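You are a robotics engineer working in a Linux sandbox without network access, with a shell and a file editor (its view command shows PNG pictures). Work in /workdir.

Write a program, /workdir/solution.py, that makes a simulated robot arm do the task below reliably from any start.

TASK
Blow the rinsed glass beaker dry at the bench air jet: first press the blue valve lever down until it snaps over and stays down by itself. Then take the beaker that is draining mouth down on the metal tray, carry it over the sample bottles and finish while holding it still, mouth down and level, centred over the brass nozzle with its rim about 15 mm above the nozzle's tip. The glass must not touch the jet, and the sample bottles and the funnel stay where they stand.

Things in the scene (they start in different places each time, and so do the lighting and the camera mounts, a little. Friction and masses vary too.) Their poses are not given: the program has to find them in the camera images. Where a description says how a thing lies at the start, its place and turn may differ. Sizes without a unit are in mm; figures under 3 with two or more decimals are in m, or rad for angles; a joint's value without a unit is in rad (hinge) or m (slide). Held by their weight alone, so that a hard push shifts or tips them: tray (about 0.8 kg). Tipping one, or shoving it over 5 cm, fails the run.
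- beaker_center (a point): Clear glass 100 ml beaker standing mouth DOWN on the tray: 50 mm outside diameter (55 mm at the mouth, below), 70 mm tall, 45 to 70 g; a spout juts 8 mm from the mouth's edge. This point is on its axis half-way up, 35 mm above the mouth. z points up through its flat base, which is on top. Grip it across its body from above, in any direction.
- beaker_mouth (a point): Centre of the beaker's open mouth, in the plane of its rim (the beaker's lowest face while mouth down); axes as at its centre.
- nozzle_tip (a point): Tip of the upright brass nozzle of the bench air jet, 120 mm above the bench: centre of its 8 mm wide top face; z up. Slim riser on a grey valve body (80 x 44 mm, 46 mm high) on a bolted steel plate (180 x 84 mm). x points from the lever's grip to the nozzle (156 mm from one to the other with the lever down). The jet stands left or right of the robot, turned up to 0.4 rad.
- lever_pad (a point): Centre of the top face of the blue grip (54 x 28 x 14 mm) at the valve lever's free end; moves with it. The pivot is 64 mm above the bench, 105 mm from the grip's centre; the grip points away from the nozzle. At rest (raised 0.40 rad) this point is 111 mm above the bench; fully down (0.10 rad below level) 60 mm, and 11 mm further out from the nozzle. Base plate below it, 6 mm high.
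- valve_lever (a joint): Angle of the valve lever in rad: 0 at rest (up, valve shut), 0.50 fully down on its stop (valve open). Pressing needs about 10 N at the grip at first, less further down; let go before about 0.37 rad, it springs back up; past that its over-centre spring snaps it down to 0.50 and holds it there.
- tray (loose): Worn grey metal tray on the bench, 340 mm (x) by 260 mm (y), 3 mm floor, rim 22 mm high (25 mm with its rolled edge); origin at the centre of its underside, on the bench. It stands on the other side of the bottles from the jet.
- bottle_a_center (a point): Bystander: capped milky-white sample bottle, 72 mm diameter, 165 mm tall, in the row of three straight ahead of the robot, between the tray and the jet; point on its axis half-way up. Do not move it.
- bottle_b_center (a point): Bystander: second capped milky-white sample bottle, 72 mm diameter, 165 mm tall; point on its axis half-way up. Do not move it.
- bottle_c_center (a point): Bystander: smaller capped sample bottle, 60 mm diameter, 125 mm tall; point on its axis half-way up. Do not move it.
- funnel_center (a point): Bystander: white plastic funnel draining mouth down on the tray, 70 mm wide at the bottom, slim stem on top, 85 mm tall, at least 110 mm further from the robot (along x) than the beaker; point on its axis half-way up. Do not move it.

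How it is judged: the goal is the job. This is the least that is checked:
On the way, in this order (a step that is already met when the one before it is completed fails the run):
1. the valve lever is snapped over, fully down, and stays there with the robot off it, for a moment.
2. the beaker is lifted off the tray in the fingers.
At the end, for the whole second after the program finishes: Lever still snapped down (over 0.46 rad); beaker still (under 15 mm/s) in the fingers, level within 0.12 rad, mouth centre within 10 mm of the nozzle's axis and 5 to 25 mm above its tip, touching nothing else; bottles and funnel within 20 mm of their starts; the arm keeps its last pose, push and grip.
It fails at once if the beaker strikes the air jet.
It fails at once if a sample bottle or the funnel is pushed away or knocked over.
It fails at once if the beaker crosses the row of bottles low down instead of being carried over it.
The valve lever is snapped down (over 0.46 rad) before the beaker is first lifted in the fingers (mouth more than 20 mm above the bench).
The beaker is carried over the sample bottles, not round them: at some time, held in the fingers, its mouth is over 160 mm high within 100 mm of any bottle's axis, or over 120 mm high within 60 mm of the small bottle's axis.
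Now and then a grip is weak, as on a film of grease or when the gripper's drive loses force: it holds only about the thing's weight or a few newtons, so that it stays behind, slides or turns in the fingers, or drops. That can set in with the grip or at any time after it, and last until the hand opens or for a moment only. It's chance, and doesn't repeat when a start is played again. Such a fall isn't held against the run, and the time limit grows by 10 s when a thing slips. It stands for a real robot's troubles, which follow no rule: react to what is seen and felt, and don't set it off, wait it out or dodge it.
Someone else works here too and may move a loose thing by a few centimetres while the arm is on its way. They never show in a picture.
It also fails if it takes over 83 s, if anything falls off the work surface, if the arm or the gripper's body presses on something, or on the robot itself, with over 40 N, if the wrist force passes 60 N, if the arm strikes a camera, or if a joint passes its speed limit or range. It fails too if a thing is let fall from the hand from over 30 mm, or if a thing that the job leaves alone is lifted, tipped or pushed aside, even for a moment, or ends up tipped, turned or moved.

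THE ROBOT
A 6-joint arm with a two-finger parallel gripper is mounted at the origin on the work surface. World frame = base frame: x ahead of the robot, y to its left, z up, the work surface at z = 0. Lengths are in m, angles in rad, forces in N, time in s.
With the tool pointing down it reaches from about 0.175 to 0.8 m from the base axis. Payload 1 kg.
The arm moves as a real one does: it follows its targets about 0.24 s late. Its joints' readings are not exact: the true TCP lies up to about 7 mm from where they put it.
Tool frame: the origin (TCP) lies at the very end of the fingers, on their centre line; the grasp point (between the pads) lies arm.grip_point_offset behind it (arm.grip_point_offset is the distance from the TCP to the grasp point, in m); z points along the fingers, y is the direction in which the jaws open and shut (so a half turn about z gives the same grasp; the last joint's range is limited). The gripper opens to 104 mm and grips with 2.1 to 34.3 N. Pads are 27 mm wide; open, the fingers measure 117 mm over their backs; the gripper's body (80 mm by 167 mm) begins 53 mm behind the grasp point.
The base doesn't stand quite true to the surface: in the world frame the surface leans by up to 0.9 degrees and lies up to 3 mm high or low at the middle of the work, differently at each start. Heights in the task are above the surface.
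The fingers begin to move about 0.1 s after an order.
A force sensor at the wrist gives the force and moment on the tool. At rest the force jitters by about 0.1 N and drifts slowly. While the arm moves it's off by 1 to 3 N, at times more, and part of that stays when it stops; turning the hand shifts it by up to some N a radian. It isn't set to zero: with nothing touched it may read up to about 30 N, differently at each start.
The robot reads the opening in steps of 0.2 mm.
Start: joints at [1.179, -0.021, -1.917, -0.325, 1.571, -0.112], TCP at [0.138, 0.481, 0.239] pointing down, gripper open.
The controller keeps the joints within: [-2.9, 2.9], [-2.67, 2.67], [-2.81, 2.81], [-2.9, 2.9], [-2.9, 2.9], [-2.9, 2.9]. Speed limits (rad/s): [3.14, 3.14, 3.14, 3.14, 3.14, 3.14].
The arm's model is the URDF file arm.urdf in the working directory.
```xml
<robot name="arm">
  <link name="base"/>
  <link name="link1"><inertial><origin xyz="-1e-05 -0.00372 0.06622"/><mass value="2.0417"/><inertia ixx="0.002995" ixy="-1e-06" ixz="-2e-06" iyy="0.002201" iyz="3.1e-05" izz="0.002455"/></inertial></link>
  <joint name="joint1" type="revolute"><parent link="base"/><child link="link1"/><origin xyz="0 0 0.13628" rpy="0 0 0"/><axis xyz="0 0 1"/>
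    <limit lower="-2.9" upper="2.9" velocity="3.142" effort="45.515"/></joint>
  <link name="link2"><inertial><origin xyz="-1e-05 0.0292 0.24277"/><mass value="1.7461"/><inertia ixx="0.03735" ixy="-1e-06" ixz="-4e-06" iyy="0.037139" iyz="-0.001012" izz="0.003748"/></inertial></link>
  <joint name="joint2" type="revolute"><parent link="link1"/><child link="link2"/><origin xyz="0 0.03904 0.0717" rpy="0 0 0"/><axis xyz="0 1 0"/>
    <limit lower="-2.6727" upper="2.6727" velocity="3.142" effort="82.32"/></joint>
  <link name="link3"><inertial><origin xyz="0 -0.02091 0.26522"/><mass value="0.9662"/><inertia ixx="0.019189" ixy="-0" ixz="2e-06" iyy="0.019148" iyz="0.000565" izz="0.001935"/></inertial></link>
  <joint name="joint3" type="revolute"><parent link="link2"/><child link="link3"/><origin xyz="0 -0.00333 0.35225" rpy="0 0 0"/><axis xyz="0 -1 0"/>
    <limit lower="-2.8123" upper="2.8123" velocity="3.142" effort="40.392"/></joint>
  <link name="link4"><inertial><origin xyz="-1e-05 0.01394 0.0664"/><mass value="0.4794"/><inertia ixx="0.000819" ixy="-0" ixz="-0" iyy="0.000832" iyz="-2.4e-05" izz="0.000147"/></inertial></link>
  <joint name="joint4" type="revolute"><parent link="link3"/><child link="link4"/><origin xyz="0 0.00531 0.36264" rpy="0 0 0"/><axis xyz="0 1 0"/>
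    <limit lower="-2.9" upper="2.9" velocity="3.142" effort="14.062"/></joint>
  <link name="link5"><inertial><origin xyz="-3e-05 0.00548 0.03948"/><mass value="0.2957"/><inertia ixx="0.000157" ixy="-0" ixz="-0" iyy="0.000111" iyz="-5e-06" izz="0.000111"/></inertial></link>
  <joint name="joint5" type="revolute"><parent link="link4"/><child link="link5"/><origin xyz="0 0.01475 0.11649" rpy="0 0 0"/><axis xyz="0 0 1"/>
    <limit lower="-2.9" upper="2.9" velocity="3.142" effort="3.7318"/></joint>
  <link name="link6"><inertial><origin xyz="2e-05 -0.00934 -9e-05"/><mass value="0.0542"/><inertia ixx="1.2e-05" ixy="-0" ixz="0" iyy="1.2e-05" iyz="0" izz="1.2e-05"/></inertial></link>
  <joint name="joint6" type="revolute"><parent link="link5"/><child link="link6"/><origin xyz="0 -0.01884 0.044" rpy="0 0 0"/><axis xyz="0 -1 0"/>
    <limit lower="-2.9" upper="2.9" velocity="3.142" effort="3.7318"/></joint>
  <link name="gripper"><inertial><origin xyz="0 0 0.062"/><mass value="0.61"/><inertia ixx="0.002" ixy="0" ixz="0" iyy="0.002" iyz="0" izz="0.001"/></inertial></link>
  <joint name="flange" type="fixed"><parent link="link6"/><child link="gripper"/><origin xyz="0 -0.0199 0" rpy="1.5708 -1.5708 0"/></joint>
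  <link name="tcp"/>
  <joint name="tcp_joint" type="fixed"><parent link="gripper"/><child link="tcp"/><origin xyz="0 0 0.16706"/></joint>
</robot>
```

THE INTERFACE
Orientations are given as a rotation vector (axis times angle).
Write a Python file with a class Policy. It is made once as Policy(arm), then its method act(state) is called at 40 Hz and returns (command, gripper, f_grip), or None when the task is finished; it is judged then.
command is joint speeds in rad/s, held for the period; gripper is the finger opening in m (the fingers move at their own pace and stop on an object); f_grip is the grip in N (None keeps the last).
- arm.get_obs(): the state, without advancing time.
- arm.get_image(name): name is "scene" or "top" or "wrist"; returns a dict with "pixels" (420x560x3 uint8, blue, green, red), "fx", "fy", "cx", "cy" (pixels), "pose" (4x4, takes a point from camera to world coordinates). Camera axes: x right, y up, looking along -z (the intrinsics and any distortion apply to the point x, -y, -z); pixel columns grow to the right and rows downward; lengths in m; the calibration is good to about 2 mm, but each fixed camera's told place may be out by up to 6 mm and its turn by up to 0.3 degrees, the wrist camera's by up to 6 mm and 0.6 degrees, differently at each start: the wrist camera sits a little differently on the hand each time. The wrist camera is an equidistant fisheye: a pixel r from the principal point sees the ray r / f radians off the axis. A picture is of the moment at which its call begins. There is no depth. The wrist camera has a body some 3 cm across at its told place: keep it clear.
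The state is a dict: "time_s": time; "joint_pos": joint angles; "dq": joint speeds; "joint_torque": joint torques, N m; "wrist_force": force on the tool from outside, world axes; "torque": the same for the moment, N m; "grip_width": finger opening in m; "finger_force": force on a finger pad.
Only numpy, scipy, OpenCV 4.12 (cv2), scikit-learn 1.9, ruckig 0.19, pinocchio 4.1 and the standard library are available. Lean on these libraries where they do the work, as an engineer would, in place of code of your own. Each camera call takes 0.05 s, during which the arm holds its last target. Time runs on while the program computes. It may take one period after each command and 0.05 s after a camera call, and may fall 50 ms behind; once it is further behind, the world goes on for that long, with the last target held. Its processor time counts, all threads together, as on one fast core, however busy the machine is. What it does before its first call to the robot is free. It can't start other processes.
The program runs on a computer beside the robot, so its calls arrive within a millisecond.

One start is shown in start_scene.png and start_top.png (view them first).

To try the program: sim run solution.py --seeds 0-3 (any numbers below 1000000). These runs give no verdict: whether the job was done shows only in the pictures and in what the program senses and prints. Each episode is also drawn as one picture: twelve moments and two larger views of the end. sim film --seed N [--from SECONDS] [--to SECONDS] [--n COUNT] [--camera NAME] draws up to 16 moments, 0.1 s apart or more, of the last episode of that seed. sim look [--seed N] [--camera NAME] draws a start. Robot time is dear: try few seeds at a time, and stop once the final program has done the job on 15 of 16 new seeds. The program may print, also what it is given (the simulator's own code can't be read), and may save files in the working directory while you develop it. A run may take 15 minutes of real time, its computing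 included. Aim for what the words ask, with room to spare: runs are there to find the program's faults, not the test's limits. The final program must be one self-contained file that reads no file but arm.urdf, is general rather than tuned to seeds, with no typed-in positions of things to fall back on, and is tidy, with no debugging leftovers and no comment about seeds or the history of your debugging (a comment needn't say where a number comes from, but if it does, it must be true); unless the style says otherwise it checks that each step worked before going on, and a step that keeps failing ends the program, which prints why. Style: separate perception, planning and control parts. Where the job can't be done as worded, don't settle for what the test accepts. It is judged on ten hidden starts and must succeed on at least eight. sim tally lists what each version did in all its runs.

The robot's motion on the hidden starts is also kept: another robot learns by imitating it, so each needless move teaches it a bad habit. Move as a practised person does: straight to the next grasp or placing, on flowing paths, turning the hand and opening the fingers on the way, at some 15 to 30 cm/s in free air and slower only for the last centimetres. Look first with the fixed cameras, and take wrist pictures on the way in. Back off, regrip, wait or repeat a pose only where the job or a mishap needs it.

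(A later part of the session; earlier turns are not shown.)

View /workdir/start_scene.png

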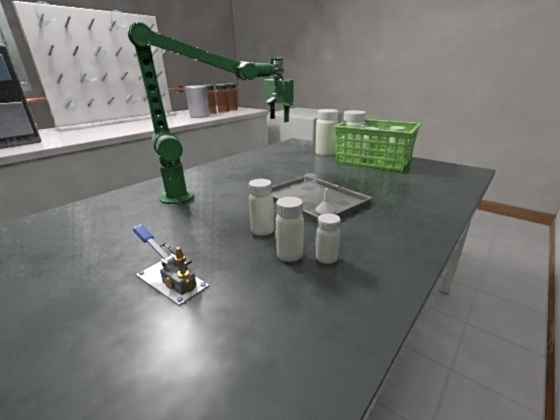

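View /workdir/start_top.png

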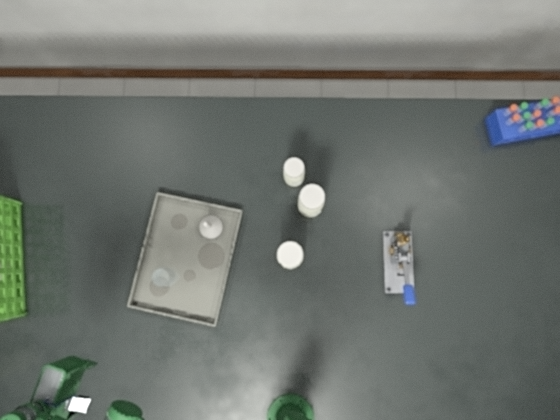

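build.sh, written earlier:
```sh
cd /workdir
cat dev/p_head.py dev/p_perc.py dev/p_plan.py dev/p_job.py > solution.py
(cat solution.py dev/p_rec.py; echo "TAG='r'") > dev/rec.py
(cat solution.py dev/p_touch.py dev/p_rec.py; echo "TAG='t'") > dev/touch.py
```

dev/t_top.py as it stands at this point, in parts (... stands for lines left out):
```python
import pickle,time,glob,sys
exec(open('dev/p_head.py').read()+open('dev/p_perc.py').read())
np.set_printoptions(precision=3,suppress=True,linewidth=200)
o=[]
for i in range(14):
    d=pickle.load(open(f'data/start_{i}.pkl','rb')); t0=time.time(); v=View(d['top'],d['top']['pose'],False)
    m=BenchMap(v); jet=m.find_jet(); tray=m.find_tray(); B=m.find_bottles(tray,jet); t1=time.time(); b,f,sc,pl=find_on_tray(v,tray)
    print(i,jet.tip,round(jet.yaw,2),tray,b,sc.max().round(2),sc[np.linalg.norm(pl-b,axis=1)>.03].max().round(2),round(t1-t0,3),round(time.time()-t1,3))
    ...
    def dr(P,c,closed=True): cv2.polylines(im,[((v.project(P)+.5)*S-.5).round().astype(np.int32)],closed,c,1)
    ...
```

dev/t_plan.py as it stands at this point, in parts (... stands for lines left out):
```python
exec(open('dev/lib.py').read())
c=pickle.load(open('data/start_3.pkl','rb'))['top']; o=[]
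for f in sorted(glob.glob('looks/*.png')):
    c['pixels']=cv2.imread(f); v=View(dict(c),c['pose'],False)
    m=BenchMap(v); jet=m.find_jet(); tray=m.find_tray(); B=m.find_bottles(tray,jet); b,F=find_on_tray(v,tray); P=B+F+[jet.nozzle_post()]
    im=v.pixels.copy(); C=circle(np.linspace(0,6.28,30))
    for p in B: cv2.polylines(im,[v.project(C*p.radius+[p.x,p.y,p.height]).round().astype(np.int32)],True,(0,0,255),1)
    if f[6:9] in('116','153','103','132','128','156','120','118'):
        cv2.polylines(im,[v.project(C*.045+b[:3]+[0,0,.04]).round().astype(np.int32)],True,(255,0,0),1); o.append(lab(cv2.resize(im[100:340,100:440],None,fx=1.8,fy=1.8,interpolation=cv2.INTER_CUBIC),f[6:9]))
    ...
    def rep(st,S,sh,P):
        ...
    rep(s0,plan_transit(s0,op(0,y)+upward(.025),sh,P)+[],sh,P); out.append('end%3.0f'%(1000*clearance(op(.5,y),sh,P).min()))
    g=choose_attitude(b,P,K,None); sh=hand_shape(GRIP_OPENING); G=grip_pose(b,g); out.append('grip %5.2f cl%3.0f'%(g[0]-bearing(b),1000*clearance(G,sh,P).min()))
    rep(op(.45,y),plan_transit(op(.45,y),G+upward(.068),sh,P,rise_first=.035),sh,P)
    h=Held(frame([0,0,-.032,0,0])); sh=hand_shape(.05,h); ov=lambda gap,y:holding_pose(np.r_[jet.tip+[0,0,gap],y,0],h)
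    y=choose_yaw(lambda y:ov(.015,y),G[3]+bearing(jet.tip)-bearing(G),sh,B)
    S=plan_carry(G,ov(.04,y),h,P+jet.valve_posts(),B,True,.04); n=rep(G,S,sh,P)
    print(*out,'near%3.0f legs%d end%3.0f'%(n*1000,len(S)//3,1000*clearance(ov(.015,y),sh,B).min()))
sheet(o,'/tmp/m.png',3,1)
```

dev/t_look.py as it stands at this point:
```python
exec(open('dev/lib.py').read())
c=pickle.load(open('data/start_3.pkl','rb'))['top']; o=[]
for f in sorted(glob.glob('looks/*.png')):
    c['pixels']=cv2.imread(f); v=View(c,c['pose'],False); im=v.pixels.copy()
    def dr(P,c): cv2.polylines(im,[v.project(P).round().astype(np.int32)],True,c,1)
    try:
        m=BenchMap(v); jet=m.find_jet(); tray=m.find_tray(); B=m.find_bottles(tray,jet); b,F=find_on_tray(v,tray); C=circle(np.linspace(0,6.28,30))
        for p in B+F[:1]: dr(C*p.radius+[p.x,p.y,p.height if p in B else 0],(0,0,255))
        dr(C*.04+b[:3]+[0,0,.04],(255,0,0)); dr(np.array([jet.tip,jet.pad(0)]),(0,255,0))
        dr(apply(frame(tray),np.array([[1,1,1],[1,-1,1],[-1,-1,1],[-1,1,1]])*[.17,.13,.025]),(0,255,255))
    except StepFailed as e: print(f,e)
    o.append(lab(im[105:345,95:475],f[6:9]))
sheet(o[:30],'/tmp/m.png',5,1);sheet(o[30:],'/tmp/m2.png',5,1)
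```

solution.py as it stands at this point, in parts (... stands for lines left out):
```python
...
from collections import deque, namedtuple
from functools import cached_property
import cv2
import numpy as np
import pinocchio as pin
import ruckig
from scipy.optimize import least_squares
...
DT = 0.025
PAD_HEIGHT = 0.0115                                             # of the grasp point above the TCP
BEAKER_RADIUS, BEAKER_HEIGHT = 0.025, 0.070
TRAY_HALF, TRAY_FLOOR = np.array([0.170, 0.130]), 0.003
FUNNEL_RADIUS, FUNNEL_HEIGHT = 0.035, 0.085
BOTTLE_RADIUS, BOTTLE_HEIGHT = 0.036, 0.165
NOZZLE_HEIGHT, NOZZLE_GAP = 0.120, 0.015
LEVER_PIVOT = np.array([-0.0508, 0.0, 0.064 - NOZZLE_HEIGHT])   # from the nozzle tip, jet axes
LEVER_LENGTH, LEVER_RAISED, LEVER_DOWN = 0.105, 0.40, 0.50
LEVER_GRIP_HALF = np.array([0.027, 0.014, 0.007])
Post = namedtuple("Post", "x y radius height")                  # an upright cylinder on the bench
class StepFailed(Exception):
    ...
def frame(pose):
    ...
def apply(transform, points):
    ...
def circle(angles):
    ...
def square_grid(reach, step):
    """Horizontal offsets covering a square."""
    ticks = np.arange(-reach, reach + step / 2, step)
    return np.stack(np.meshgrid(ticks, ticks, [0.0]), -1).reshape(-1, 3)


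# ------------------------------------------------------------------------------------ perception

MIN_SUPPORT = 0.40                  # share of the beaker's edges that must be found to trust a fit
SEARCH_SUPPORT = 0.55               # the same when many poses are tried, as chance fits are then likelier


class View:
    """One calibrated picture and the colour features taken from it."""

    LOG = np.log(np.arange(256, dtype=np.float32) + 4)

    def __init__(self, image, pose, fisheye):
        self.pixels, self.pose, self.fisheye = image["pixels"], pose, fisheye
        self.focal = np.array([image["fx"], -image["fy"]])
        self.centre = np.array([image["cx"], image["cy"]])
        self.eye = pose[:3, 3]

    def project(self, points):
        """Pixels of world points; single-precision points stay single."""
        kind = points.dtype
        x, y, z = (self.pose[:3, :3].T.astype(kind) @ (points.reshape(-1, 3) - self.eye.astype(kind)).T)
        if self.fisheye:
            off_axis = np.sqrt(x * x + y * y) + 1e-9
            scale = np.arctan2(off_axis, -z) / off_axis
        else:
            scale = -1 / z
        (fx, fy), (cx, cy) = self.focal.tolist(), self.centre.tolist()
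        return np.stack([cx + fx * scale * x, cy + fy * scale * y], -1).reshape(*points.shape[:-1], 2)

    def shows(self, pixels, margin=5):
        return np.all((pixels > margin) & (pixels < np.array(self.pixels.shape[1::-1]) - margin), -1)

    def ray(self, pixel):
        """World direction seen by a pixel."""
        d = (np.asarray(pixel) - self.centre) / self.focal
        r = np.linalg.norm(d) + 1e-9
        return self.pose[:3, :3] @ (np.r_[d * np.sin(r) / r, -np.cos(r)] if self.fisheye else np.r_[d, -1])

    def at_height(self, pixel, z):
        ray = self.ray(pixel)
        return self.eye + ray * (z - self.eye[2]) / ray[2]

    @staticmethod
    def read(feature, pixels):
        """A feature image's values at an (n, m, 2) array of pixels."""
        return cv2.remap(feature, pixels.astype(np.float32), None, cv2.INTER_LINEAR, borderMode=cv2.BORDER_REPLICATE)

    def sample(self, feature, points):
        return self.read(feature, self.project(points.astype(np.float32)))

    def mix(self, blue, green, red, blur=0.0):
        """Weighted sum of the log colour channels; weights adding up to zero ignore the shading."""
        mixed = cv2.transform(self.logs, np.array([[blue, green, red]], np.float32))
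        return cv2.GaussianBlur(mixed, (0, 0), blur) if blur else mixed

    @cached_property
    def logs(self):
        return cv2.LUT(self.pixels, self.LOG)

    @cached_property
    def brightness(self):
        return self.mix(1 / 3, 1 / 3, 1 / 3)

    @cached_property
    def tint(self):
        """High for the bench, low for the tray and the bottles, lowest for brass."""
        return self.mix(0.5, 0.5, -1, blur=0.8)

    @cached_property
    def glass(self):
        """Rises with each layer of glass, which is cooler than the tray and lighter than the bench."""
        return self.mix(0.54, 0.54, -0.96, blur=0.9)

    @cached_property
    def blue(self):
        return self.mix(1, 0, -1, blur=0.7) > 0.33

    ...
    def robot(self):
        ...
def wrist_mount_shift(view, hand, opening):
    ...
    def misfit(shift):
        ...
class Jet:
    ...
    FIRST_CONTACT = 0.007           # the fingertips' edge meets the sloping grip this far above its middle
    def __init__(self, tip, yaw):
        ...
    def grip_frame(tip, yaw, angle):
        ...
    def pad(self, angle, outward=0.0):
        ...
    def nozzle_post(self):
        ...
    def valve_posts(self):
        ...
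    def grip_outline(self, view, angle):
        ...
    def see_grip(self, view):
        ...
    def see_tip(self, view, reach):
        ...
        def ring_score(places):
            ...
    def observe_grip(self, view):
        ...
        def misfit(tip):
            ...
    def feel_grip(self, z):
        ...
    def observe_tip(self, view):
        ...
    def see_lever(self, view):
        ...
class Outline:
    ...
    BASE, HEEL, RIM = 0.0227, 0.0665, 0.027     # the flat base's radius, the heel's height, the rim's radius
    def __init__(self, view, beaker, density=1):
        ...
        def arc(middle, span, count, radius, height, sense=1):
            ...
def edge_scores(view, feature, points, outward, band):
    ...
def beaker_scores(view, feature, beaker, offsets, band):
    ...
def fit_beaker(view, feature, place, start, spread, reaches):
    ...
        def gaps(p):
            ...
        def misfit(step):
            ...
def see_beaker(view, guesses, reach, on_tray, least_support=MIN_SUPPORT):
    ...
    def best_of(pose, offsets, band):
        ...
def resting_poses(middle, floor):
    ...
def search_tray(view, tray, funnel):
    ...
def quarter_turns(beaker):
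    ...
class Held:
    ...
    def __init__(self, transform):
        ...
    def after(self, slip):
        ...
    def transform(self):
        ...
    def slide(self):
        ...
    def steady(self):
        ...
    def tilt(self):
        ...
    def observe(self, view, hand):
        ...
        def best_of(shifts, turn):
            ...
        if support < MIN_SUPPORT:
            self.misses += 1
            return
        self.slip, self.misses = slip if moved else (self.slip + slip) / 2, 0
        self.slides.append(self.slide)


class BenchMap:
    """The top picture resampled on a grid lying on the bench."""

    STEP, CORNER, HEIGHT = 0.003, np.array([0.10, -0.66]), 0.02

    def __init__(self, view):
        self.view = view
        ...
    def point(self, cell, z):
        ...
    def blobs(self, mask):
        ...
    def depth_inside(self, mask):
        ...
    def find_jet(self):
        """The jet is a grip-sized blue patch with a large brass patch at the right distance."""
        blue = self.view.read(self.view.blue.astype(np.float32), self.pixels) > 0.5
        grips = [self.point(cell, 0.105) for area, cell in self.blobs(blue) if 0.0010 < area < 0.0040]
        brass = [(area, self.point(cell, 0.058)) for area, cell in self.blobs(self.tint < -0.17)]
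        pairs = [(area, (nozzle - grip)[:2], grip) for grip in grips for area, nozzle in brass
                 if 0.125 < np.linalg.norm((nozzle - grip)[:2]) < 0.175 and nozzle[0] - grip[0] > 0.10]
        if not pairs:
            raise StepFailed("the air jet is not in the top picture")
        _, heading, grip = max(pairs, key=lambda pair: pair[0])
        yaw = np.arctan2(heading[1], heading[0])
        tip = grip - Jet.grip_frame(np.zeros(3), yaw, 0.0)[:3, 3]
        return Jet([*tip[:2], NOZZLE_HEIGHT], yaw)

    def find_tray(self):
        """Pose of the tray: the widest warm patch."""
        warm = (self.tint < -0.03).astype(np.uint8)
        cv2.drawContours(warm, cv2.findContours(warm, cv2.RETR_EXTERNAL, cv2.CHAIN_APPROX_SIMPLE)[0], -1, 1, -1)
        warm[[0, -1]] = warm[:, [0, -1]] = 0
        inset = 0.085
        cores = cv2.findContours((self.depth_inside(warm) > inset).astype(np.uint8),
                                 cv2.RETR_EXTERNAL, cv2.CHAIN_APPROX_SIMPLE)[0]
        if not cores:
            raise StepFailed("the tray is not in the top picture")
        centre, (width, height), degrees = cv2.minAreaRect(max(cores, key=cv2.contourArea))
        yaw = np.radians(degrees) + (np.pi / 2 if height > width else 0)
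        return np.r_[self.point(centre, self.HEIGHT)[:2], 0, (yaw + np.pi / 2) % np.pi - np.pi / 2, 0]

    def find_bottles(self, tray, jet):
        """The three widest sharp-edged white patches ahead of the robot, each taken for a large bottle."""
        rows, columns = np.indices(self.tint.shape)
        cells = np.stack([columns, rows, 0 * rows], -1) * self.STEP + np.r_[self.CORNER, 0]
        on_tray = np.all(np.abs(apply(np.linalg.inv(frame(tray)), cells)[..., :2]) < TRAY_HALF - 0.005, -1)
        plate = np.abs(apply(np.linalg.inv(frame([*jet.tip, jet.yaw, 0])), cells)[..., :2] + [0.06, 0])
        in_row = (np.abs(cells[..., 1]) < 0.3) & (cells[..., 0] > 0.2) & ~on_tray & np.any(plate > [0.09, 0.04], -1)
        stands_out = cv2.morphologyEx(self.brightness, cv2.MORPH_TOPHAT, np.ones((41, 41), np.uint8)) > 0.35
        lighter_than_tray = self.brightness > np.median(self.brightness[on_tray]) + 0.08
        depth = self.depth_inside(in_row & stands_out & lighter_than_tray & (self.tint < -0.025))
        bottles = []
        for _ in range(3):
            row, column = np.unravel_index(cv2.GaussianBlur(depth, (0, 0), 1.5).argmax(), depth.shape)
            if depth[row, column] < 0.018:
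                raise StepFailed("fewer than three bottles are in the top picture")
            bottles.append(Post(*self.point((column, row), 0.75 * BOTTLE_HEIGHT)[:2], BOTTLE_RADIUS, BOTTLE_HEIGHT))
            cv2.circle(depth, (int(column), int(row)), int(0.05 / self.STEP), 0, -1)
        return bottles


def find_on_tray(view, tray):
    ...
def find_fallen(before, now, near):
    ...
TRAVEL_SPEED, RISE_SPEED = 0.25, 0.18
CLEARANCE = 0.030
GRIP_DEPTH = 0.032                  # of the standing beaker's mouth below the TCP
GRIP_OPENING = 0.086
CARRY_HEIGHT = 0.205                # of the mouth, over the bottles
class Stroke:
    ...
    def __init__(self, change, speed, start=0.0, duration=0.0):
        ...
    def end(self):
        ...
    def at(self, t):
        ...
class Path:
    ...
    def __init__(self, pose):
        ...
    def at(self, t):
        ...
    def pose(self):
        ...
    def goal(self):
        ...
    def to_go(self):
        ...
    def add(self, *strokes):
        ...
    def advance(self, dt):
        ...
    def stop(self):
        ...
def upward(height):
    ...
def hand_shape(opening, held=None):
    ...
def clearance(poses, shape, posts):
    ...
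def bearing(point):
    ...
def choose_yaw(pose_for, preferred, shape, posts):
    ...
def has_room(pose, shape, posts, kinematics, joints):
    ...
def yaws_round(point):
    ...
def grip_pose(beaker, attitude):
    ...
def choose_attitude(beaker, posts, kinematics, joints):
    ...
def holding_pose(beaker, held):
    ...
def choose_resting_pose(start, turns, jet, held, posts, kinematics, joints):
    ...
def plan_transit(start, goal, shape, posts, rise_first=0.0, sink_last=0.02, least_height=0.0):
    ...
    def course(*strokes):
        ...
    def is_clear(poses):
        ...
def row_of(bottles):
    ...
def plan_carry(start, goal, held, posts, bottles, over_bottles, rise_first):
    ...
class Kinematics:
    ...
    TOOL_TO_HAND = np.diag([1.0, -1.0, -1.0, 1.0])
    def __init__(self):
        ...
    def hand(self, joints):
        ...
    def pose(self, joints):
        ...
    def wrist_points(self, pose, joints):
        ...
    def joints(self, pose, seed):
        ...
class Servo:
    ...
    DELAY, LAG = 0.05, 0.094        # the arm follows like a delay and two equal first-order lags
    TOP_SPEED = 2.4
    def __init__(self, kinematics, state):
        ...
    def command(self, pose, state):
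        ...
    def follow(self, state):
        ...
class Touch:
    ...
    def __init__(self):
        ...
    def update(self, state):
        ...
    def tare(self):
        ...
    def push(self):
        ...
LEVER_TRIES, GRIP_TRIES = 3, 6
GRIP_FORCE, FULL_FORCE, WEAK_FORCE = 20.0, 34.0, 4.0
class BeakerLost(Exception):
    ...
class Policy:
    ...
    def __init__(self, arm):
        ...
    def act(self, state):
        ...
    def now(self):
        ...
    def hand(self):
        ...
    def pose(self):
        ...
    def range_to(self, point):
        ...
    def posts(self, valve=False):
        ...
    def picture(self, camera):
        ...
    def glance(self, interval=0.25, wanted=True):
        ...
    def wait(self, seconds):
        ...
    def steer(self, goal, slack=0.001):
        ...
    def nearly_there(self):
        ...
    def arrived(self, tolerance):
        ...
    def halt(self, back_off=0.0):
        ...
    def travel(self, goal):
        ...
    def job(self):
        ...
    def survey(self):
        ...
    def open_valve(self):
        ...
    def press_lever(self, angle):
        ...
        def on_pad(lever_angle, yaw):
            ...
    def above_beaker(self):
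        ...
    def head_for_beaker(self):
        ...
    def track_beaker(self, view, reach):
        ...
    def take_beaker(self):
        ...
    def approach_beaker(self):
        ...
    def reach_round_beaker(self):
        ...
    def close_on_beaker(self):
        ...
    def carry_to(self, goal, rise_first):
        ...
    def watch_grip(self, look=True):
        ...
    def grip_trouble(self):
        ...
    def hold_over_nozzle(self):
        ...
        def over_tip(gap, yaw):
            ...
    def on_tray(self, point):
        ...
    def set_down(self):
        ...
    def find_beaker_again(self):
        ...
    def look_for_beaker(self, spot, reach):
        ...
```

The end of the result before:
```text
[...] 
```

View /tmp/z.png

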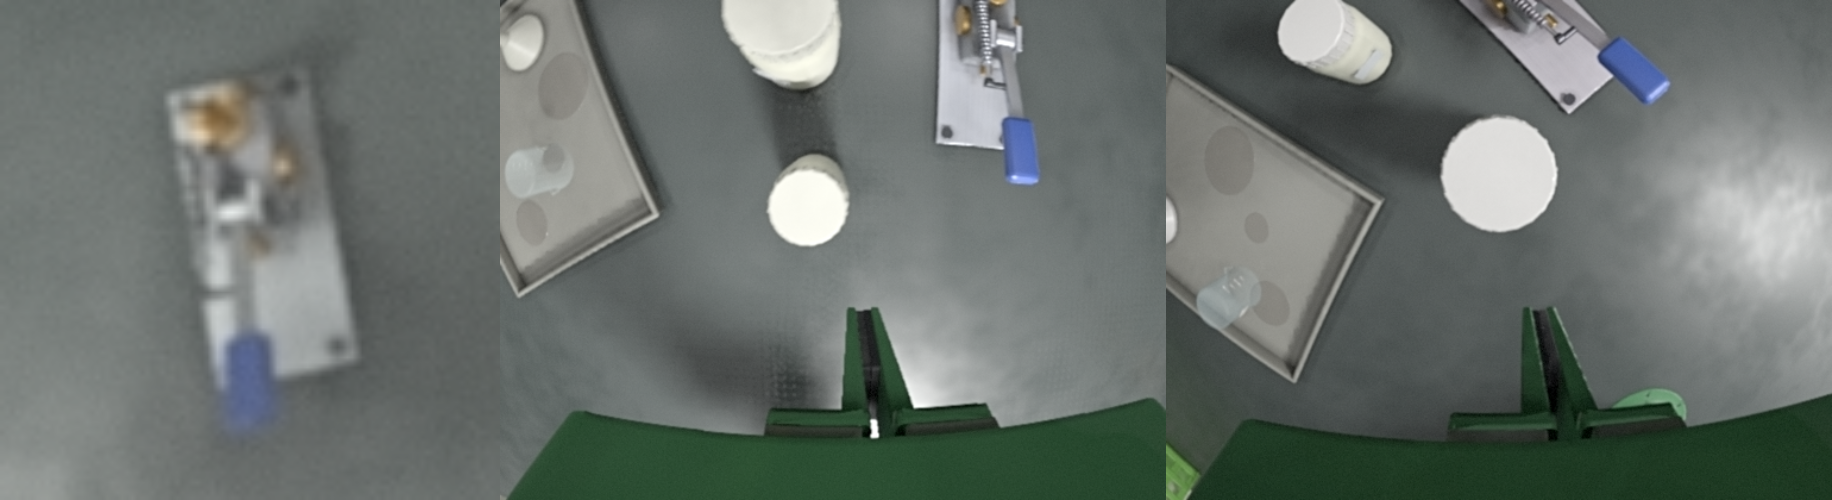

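```bash
cd /workdir && python3 - <<'E'
def sub(f,a,b):
    s=open(f).read(); assert s.count(a)==1,(f,a); open(f,'w').write(s.replace(a,b))
P='dev/p_perc.py'
sub(P,'''    def blue(self):
        return self.mix(1, 0, -1, blur=0.7) > 0.33
''','''    def blueness(self):
        return self.mix(1, 0, -1, blur=0.7)

    @cached_property
    def blue(self):
        return self.blueness > 0.33
''')
sub(P,'blue = self.view.read(self.view.blue.astype(np.float32), self.pixels) > 0.5','blue = self.view.read(self.view.blueness, self.pixels) > 0.2')
E
cp solution.py /tmp/prev.py; sh dev/build.sh
for s in $(seq 300 359); do p=$(sim look --seed $s --camera top | awk '{print $2}'); mv $p looks/$s.png; done
python3 - <<'E'
old={}; exec(open('/tmp/prev.py').read(),old)
exec(open('/workdir/dev/lib.py').read())
c=pickle.load(open('data/start_3.pkl','rb'))['top']; D=[];o=[]
for f in sorted(glob.glob('looks/*.png')):
    c['pixels']=cv2.imread(f); v=View(c,c['pose'],False); im=v.pixels.copy()
    def dr(P,c): cv2.polylines(im,[v.project(P).round().astype(np.int32)],True,c,1)
    try:
        m=BenchMap(v); jet=m.find_jet(); tray=m.find_tray(); B=m.find_bottles(tray,jet); b,F=find_on_tray(v,tray); C=circle(np.linspace(0,6.28,30))
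        for p in B+F[:1]: dr(C*p.radius+[p.x,p.y,p.height if p in B else 0],(0,0,255))
        dr(C*.04+b[:3]+[0,0,.04],(255,0,0)); dr(np.array([jet.tip,jet.pad(0)]),(0,255,0))
        j0=old['BenchMap'](old['View'](c,c['pose'],False)).find_jet(); D.append(np.linalg.norm(j0.tip-jet.tip))
    except Exception as e: print(f,type(e) is StepFailed and 'NEW' or 'old',e)
    if f[6]=='3' or '177' in f: o.append(lab(im[105:345,95:475],f[6:9]))
print(len(D),max(D)); sheet(o[:30],'/tmp/m.png',5,1);sheet(o[30:],'/tmp/m2.png',5,1)
E
cat dev/t_plan.py | head -50
```

View /tmp/m.png

View /tmp/m2.png

```text
looks/177.png old the air jet is not in the top picture
looks/300.png NEW fewer than three bottles are in the top picture
159 0.0039119864714496485
exec(open('dev/lib.py').read())
c=pickle.load(open('data/start_3.pkl','rb'))['top']; o=[]
for f in sorted(glob.glob('looks/*.png')):
    c['pixels']=cv2.imread(f); v=View(dict(c),c['pose'],False)
    m=BenchMap(v); jet=m.find_jet(); tray=m.find_tray(); B=m.find_bottles(tray,jet); b,F=find_on_tray(v,tray); P=B+F+[jet.nozzle_post()]
    im=v.pixels.copy(); C=circle(np.linspace(0,6.28,30))
    for p in B: cv2.polylines(im,[v.project(C*p.radius+[p.x,p.y,p.height]).round().astype(np.int32)],True,(0,0,255),1)
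    if f[6:9] in('116','153','103','132','128','156','120','118'):
        cv2.polylines(im,[v.project(C*.045+b[:3]+[0,0,.04]).round().astype(np.int32)],True,(255,0,0),1); o.append(lab(cv2.resize(im[100:340,100:440],None,fx=1.8,fy=1.8,interpolation=cv2.INTER_CUBIC),f[6:9]))
    s0=np.array([.138,.481,.239,1.29,0]); sh=hand_shape(0); op=lambda a,y:np.r_[jet.pad(a,.004),y,0]
    y=choose_yaw(lambda y:op(.5,y),bearing(jet.pad(0)),sh,P); out=[f[6:9],'By %.2f dx %.0f lever %5.2f'%(max(abs(p.y) for p in B),(F[0].x-b[0])*1000,y-bearing(jet.pad(0)))]
    def rep(st,S,sh,P):
        t=np.linspace(0,max(s.end for s in S),200); C=st+sum(s.at(t) for s in S); q=np.array([1.179,-0.021,-1.917,-0.325,1.571,-0.112]); Q=[];e=0
        for c in list(np.linspace(s0,C[0],10))+list(C): q=K.joints(c,q); Q.append(q); e=max(e,np.abs(K.hand(q)-frame(c)).max())
        near=np.min([np.hypot(C[:,0]-p.x,C[:,1]-p.y) for p in B],0)
        out.append('| T%.1f z%.0f cl%3.0f dq%.1f%s'%(t[-1],C[:,2].max()*1000,clearance(C,sh,P).min()*1000,np.abs(np.diff(Q[10:],axis=0)).max()/t[1],' IK!' if e>1e-3 else '')); return near[C[:,2]>.21].min() if C[:,2].max()>.21 else 9
    rep(s0,plan_transit(s0,op(0,y)+upward(.025),sh,P)+[],sh,P); out.append('end%3.0f'%(1000*clearance(op(.5,y),sh,P).min()))
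    g=choose_attitude(b,P,K,None); sh=hand_shape(GRIP_OPENING); G=grip_pose(b,g); out.append('grip %5.2f cl%3.0f'%(g[0]-bearing(b),1000*clearance(G,sh,P).min()))
    rep(op(.45,y),plan_transit(op(.45,y),G+upward(.068),sh,P,rise_first=.035),sh,P)
    h=Held(frame([0,0,-.032,0,0])); sh=hand_shape(.05,h); ov=lambda gap,y:holding_pose(np.r_[jet.tip+[0,0,gap],y,0],h)
    y=choose_yaw(lambda y:ov(.015,y),G[3]+bearing(jet.tip)-bearing(G),sh,B)
    S=plan_carry(G,ov(.04,y),h,P+jet.valve_posts(),B,True,.04); n=rep(G,S,sh,P)
    print(*out,'near%3.0f legs%d end%3.0f'%(n*1000,len(S)//3,1000*clearance(ov(.015,y),sh,B).min()))
sheet(o,'/tmp/m.png',3,1)
```

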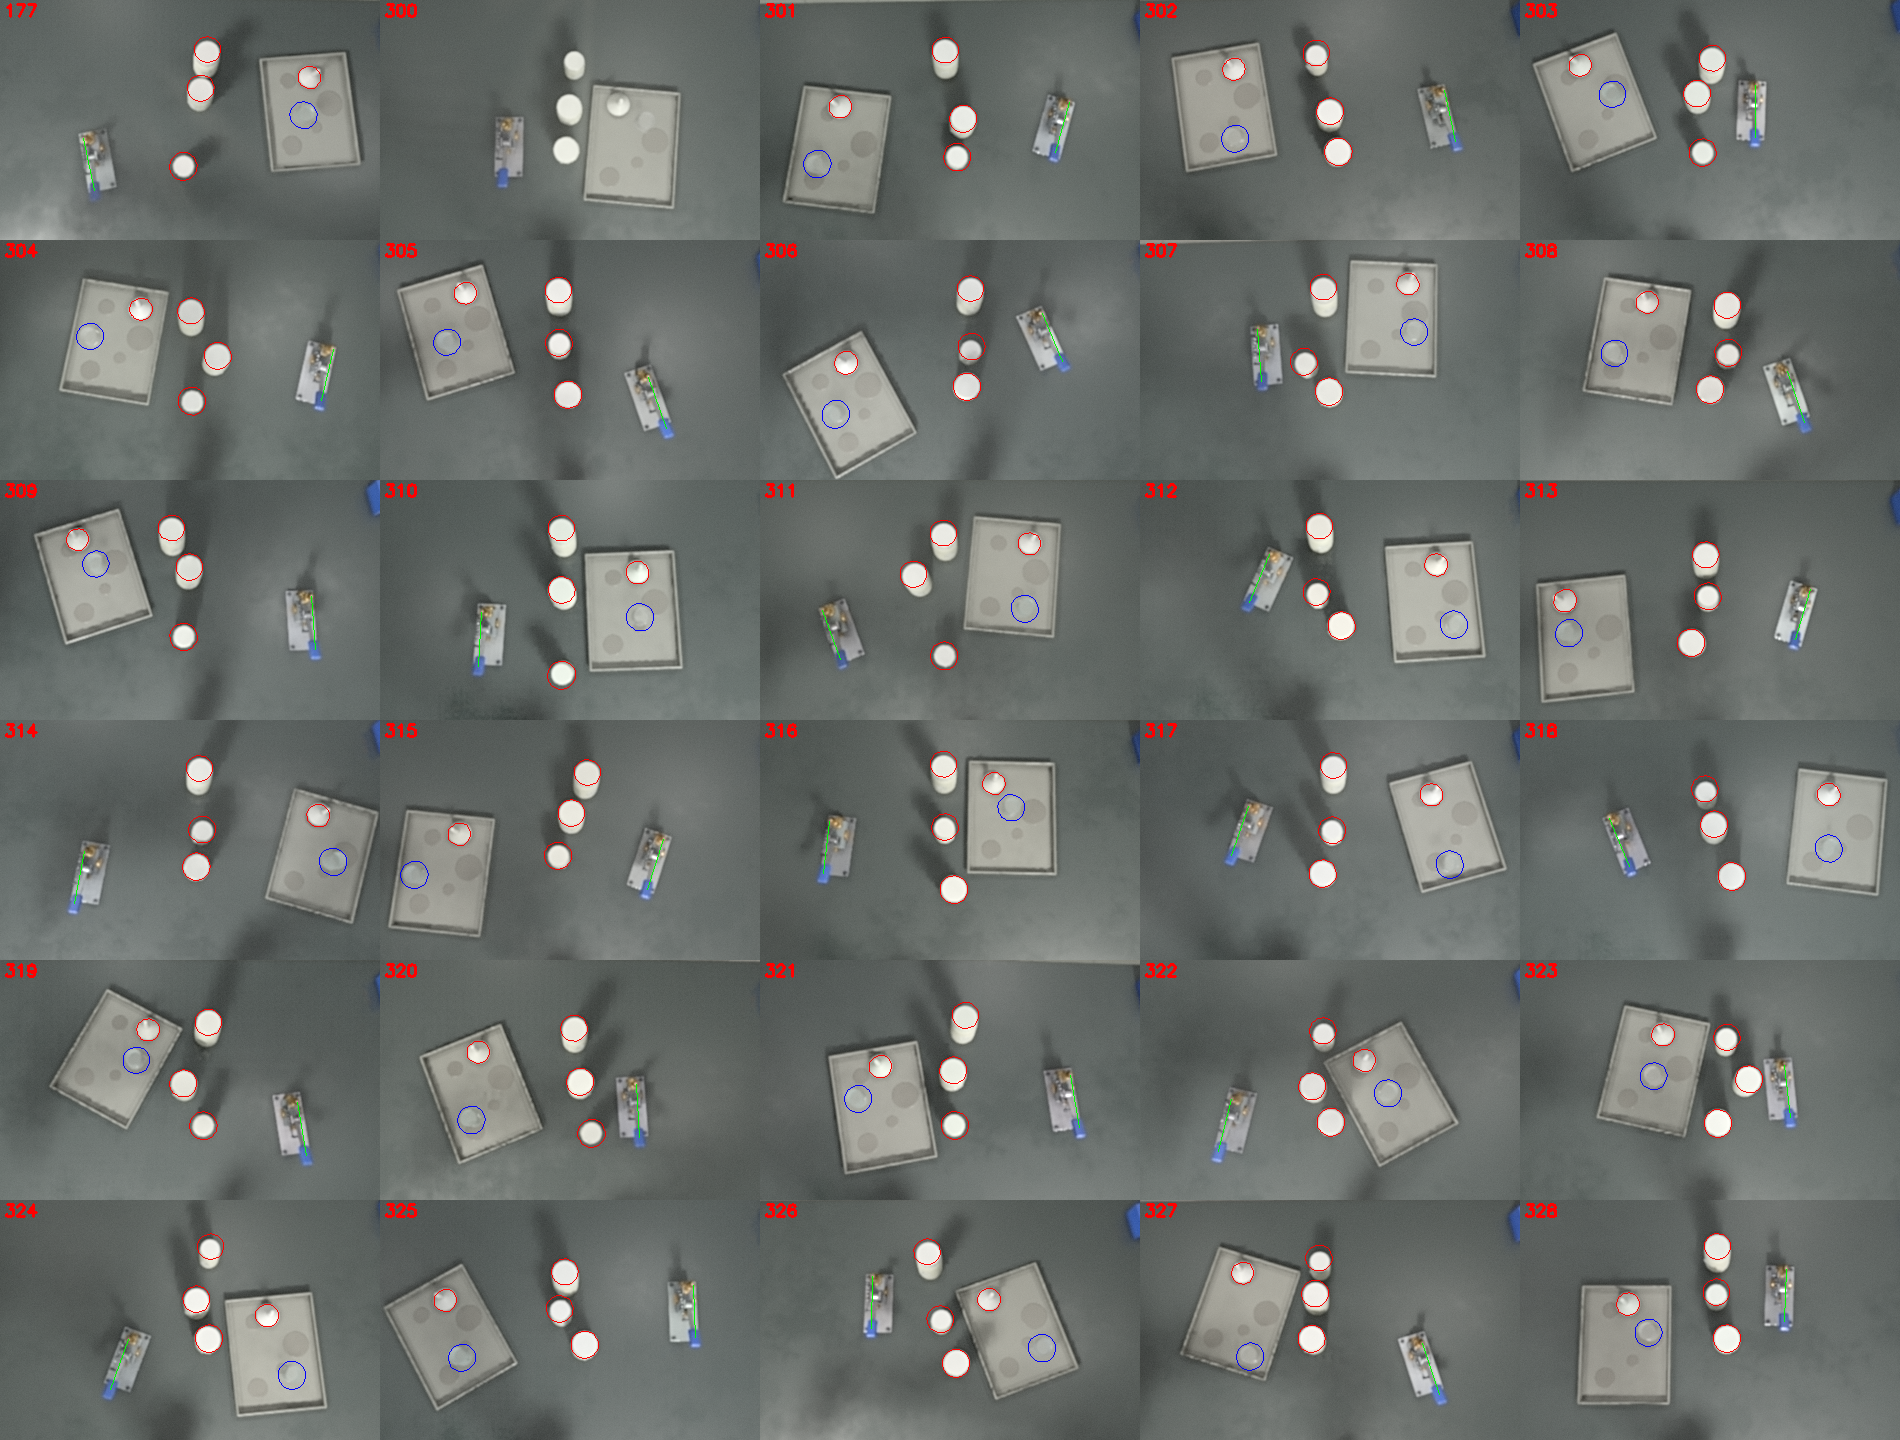

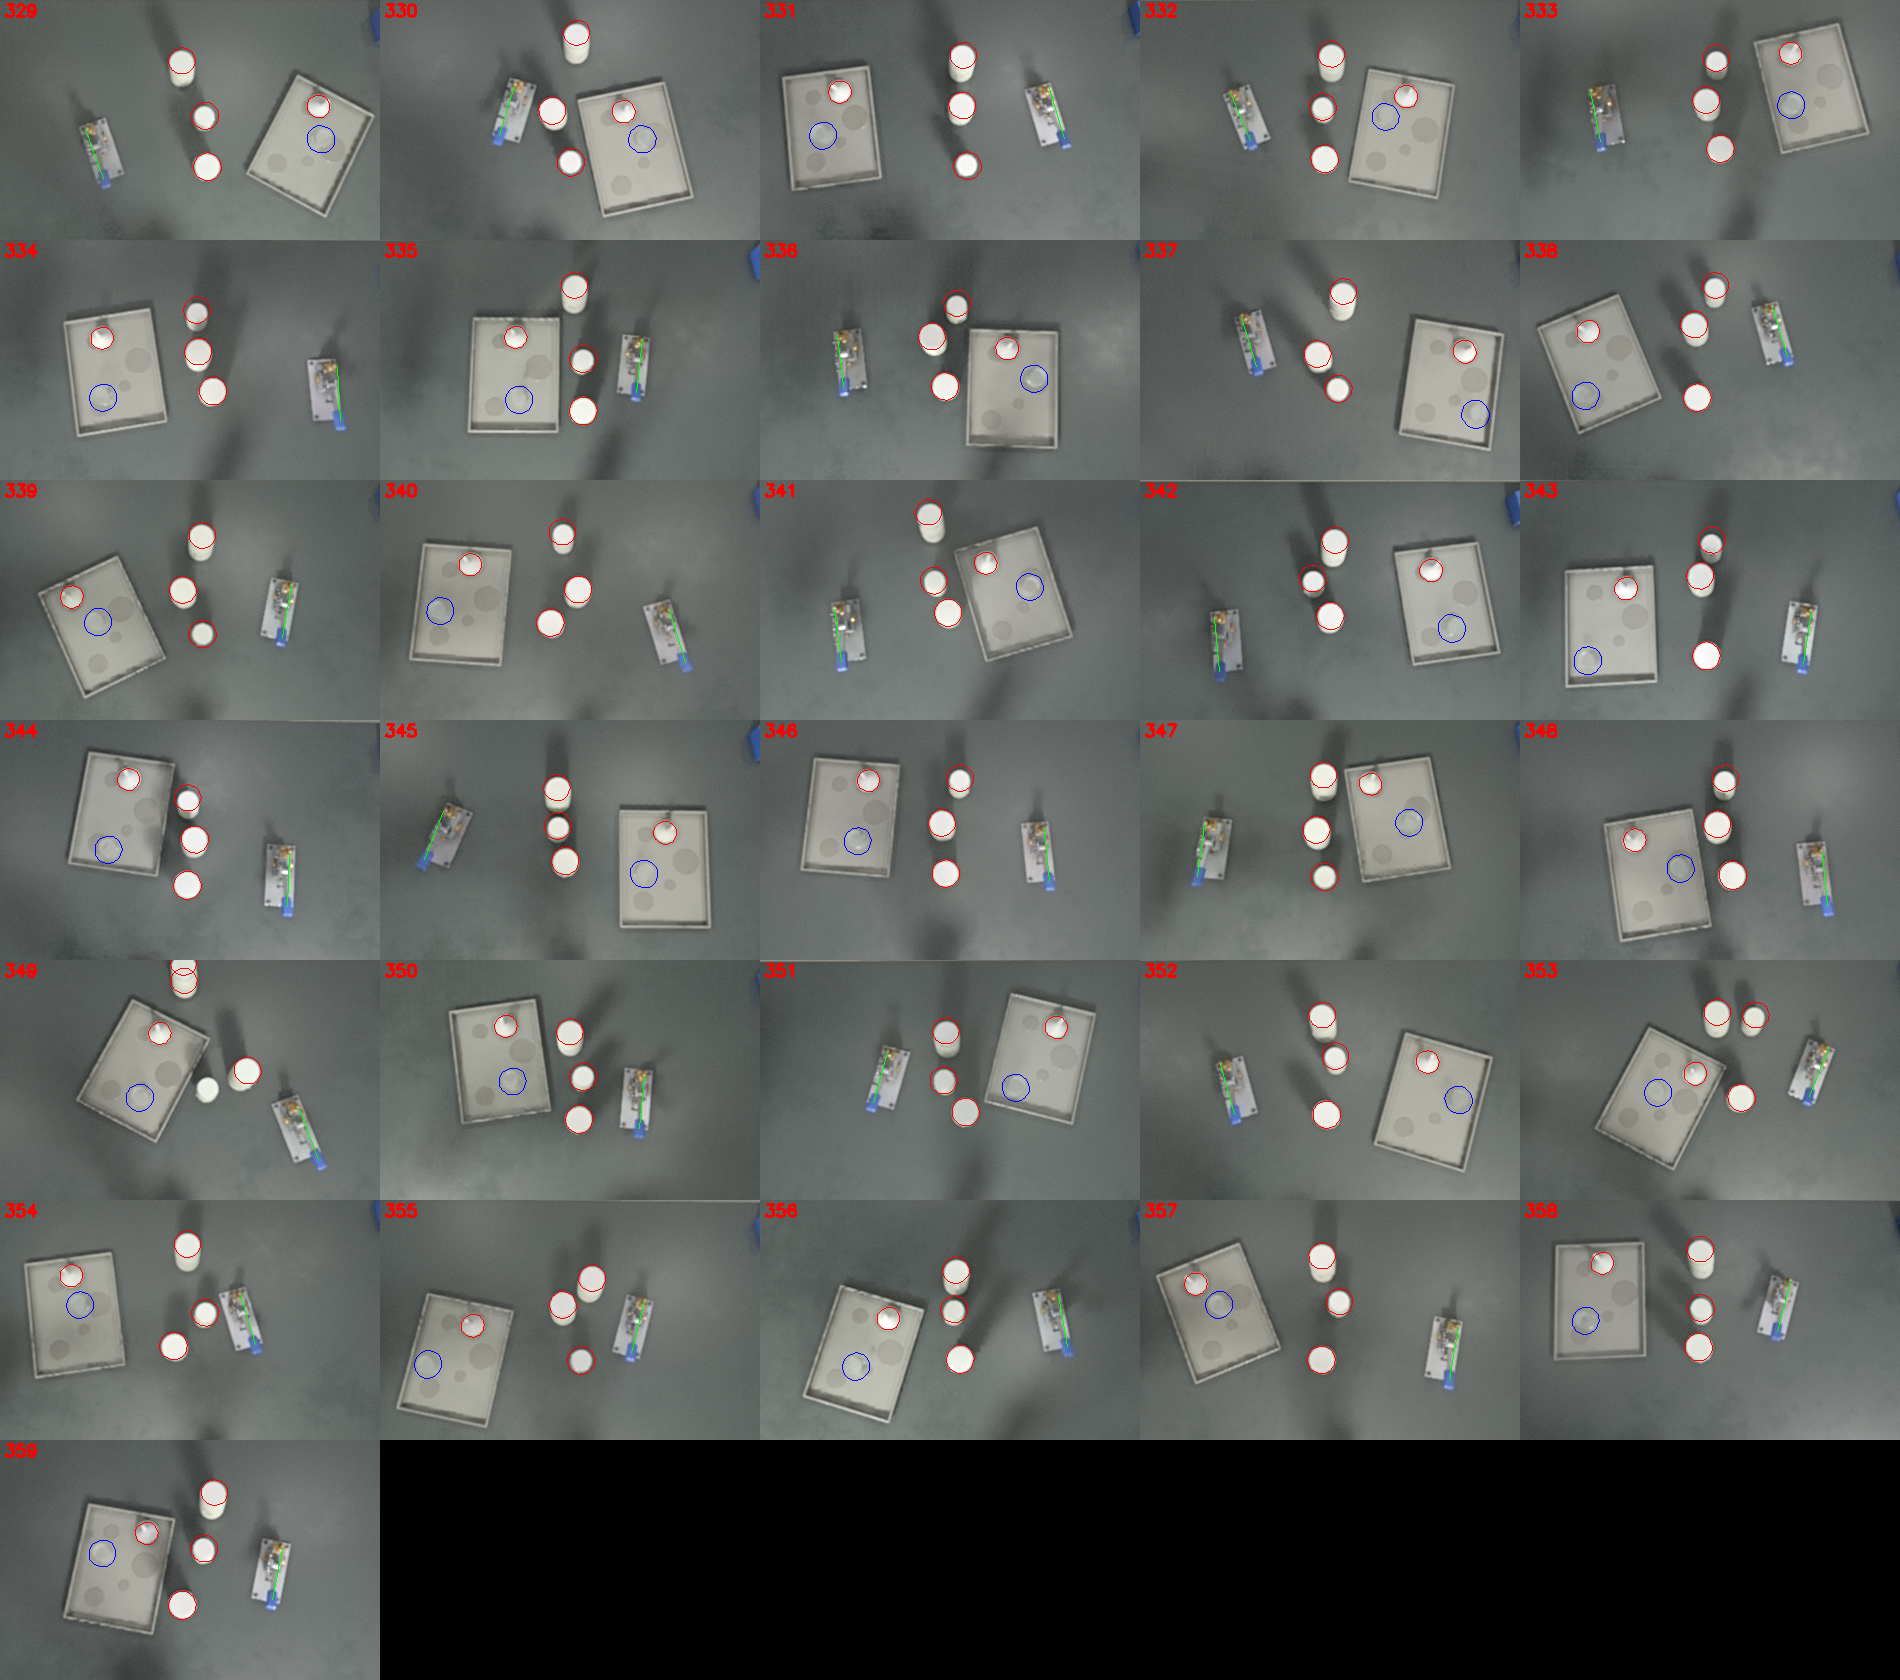

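```bash
cd /workdir && cat > dev/t_b.py <<'E'
src=open('solution.py').read()
exec(open('/workdir/dev/lib.py').read())
c=pickle.load(open('data/start_3.pkl','rb'))['top']
var={}
for name,rep in dict(t015='(self.tint < -0.015)',t005='(self.tint < -0.005)',none='True').items():
    g={}; exec(src.replace('(self.tint < -0.025)',rep),g); var[name]=g
for f in sorted(glob.glob('looks/*.png')):
    c['pixels']=cv2.imread(f); v=View(c,c['pose'],False); m=BenchMap(v); jet=m.find_jet(); tray=m.find_tray()
    try: B0=np.array(m.find_bottles(tray,jet))[:,:2]
    except StepFailed: B0=np.zeros((3,2))
    out=[]
    for n,g in var.items():
        try:
            B=np.array(g['BenchMap'].find_bottles(m,tray,jet))[:,:2]; out.append(int(1e3*np.linalg.norm(B[:,None]-B0,axis=2).min(1).max()))
        except Exception: out.append(-1)
    if max(out)>8 or min(out)<0: print(f,out)
o=[]
for s in (300,335,320,349):
    c['pixels']=cv2.imread(f'looks/{s}.png'); v=View(c,c['pose'],False)
    t=v.tint-np.median(v.tint[120:380]); o.append(np.hstack([v.pixels[80:330,130:430],cv2.applyColorMap(np.clip(128+t*1500,0,255).astype(np.uint8),cv2.COLORMAP_JET)[80:330,130:430]]))
sheet(o,'/tmp/m.png',2,1.5)
E
python3 dev/t_b.py
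```

View /tmp/m.png

```text
looks/300.png [-1, -1, -1]
```

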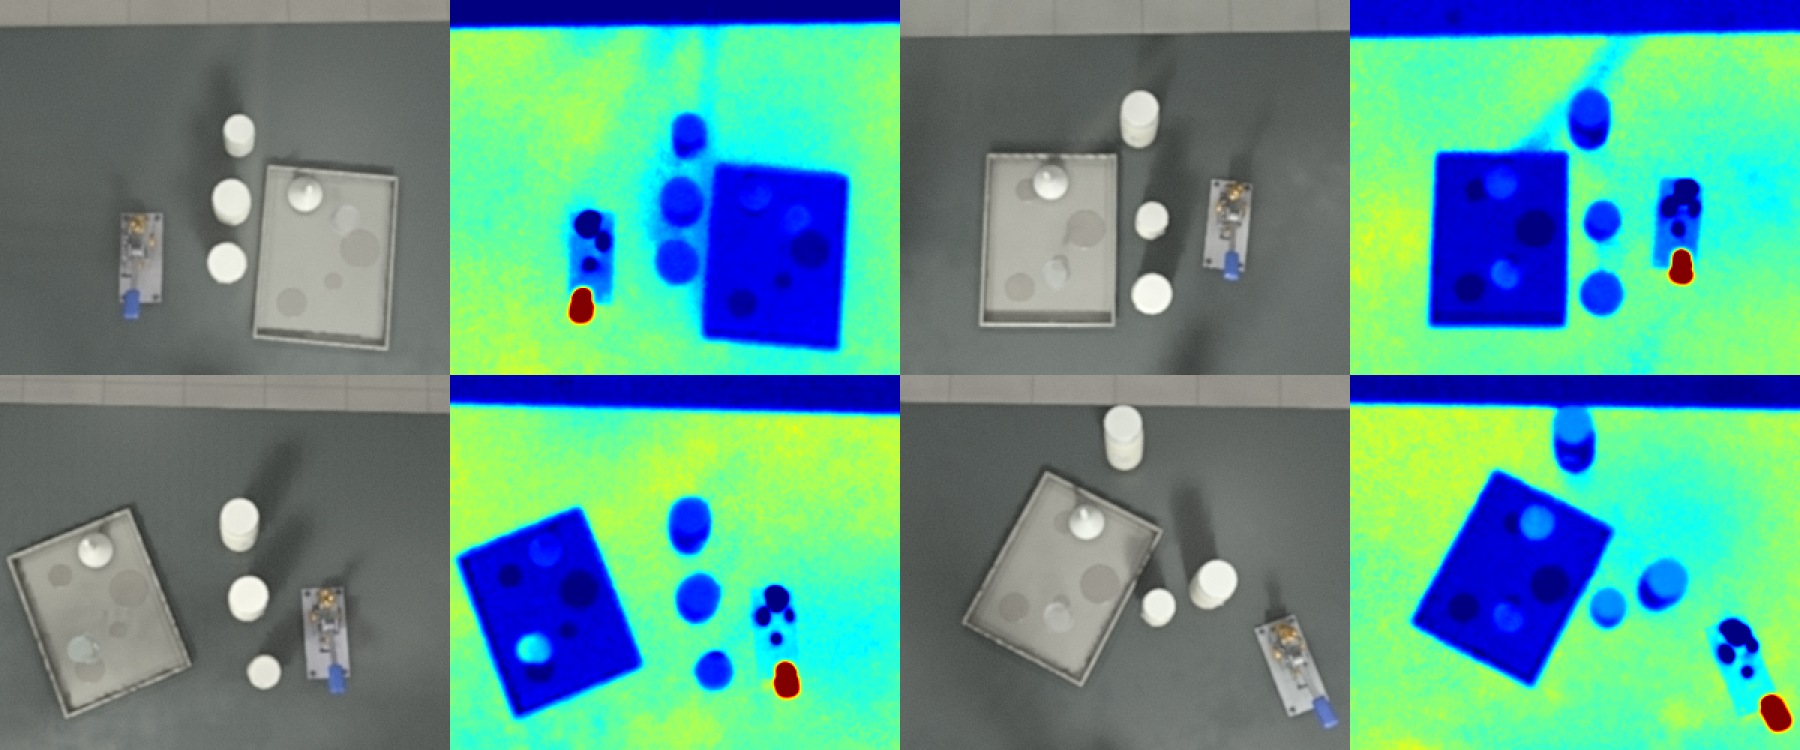

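```bash
cd /workdir && cp solution.py /tmp/prev.py && python3 - <<'E'
def sub(f,a,b):
    s=open(f).read(); assert s.count(a)==1,(f,a); open(f,'w').write(s.replace(a,b))
P='dev/p_perc.py'
s=open(P).read(); a=s.index('    def find_tray(self):'); b=s.index('        centre, (width, height), degrees')
s=s[:a]+'''    def wide_cores(self, mask):
        """What is left of the mask's patches, holes filled, when everything narrower than a tray is pared off."""
        filled = np.zeros(mask.shape, np.uint8)
        cv2.drawContours(filled, contours(mask), -1, 1, -1)
        filled[[0, -1]] = filled[:, [0, -1]] = 0
        cores = self.depth_inside(filled) > 0.085
        if not cores.any():
            raise StepFailed("the tray is not in the top picture")
        return cores

    def find_tray(self):
        """Pose of the tray: the widest warm patch, outlined a second time by its own tint to shed what adjoins it."""
        own_tint = np.median(self.tint[self.wide_cores(self.tint < -0.03)])
        cores = contours(self.wide_cores(self.tint < 0.7 * own_tint))
'''+s[b:]
s=s.replace('''class BenchMap:''','''def contours(mask):
    return cv2.findContours(mask.astype(np.uint8), cv2.RETR_EXTERNAL, cv2.CHAIN_APPROX_SIMPLE)[0]


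class BenchMap:''')
open(P,'w').write(s)
sub(P,'''        depth = self.depth_inside(in_row & stands_out & lighter_than_tray & (self.tint < -0.025))
        bottles = []
        for _ in range(3):
''','''        white = in_row & stands_out & lighter_than_tray & (self.tint < -0.02)
        bottles = []
        for _ in range(3):
            depth = self.depth_inside(white)
''')
sub(P,'''            cv2.circle(depth, (int(column), int(row)), int(0.05 / self.STEP), 0, -1)
''','''            white &= np.hypot(rows - row, columns - column) * self.STEP > 0.046
''')
E
sh dev/build.sh; cat > dev/t_cmp.py <<'E'
old={}; exec(open('/tmp/prev.py').read(),old)
exec(open('/workdir/dev/lib.py').read())
c=pickle.load(open('data/start_3.pkl','rb'))['top']; o=[]; T=[]
def run(g):
    v=g['View'](c,c['pose'],False); m=g['BenchMap'](v); jet=m.find_jet(); tray=m.find_tray(); B=m.find_bottles(tray,jet); b,F=g['find_on_tray'](v,tray); return v,jet,tray,B,b,F
for f in sorted(glob.glob('looks/*.png')):
    c['pixels']=cv2.imread(f)
    try: t=time.process_time(); v,jet,tray,B,b,F=run(globals()); T.append(time.process_time()-t)
    except StepFailed as e: print(f,'NEW',e); continue
    try:
        _,j0,t0,B0,b0,F0=run(old); d=[np.linalg.norm(tray[:2]-t0[:2]),abs(tray[3]-t0[3])*.17,np.linalg.norm(np.array(B)[:,None,:2]-np.array(B0)[:,:2],axis=2).min(1).max(),np.linalg.norm(b-b0),np.hypot(F[0].x-F0[0].x,F[0].y-F0[0].y)]
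    except Exception: d=[1]
    if max(d)>.007:
        print(f,np.array(d)*1e3); im=v.pixels.copy(); C=circle(np.linspace(0,6.28,30))
        def dr(P,c): cv2.polylines(im,[v.project(P).round().astype(np.int32)],True,c,1)
        for p in B+F[:1]: dr(C*p.radius+[p.x,p.y,p.height if p in B else 0],(0,0,255))
        dr(C*.04+b[:3]+[0,0,.04],(255,0,0)); dr(apply(frame(tray),np.array([[1,1,1],[1,-1,1],[-1,-1,1],[-1,1,1]])*[.17,.13,.025]),(0,255,255))
        o.append(lab(im[85:345,95:475],f[6:9]))
print(len(T),np.mean(T)); sheet(o[:20],'/tmp/m.png',4,1)
E
python3 dev/t_cmp.py
```

View /tmp/m.png

```text
looks/133.png [0.7 7.6 0.  1.7 1.3]
looks/134.png [10.7  1.4  0.   4.7  1.9]
looks/300.png [1000.]
looks/341.png [17.7  2.3  0.   1.8  2. ]
looks/349.png [  0.    0.  115.5   0.    0. ]
161 0.2872454719192551
```

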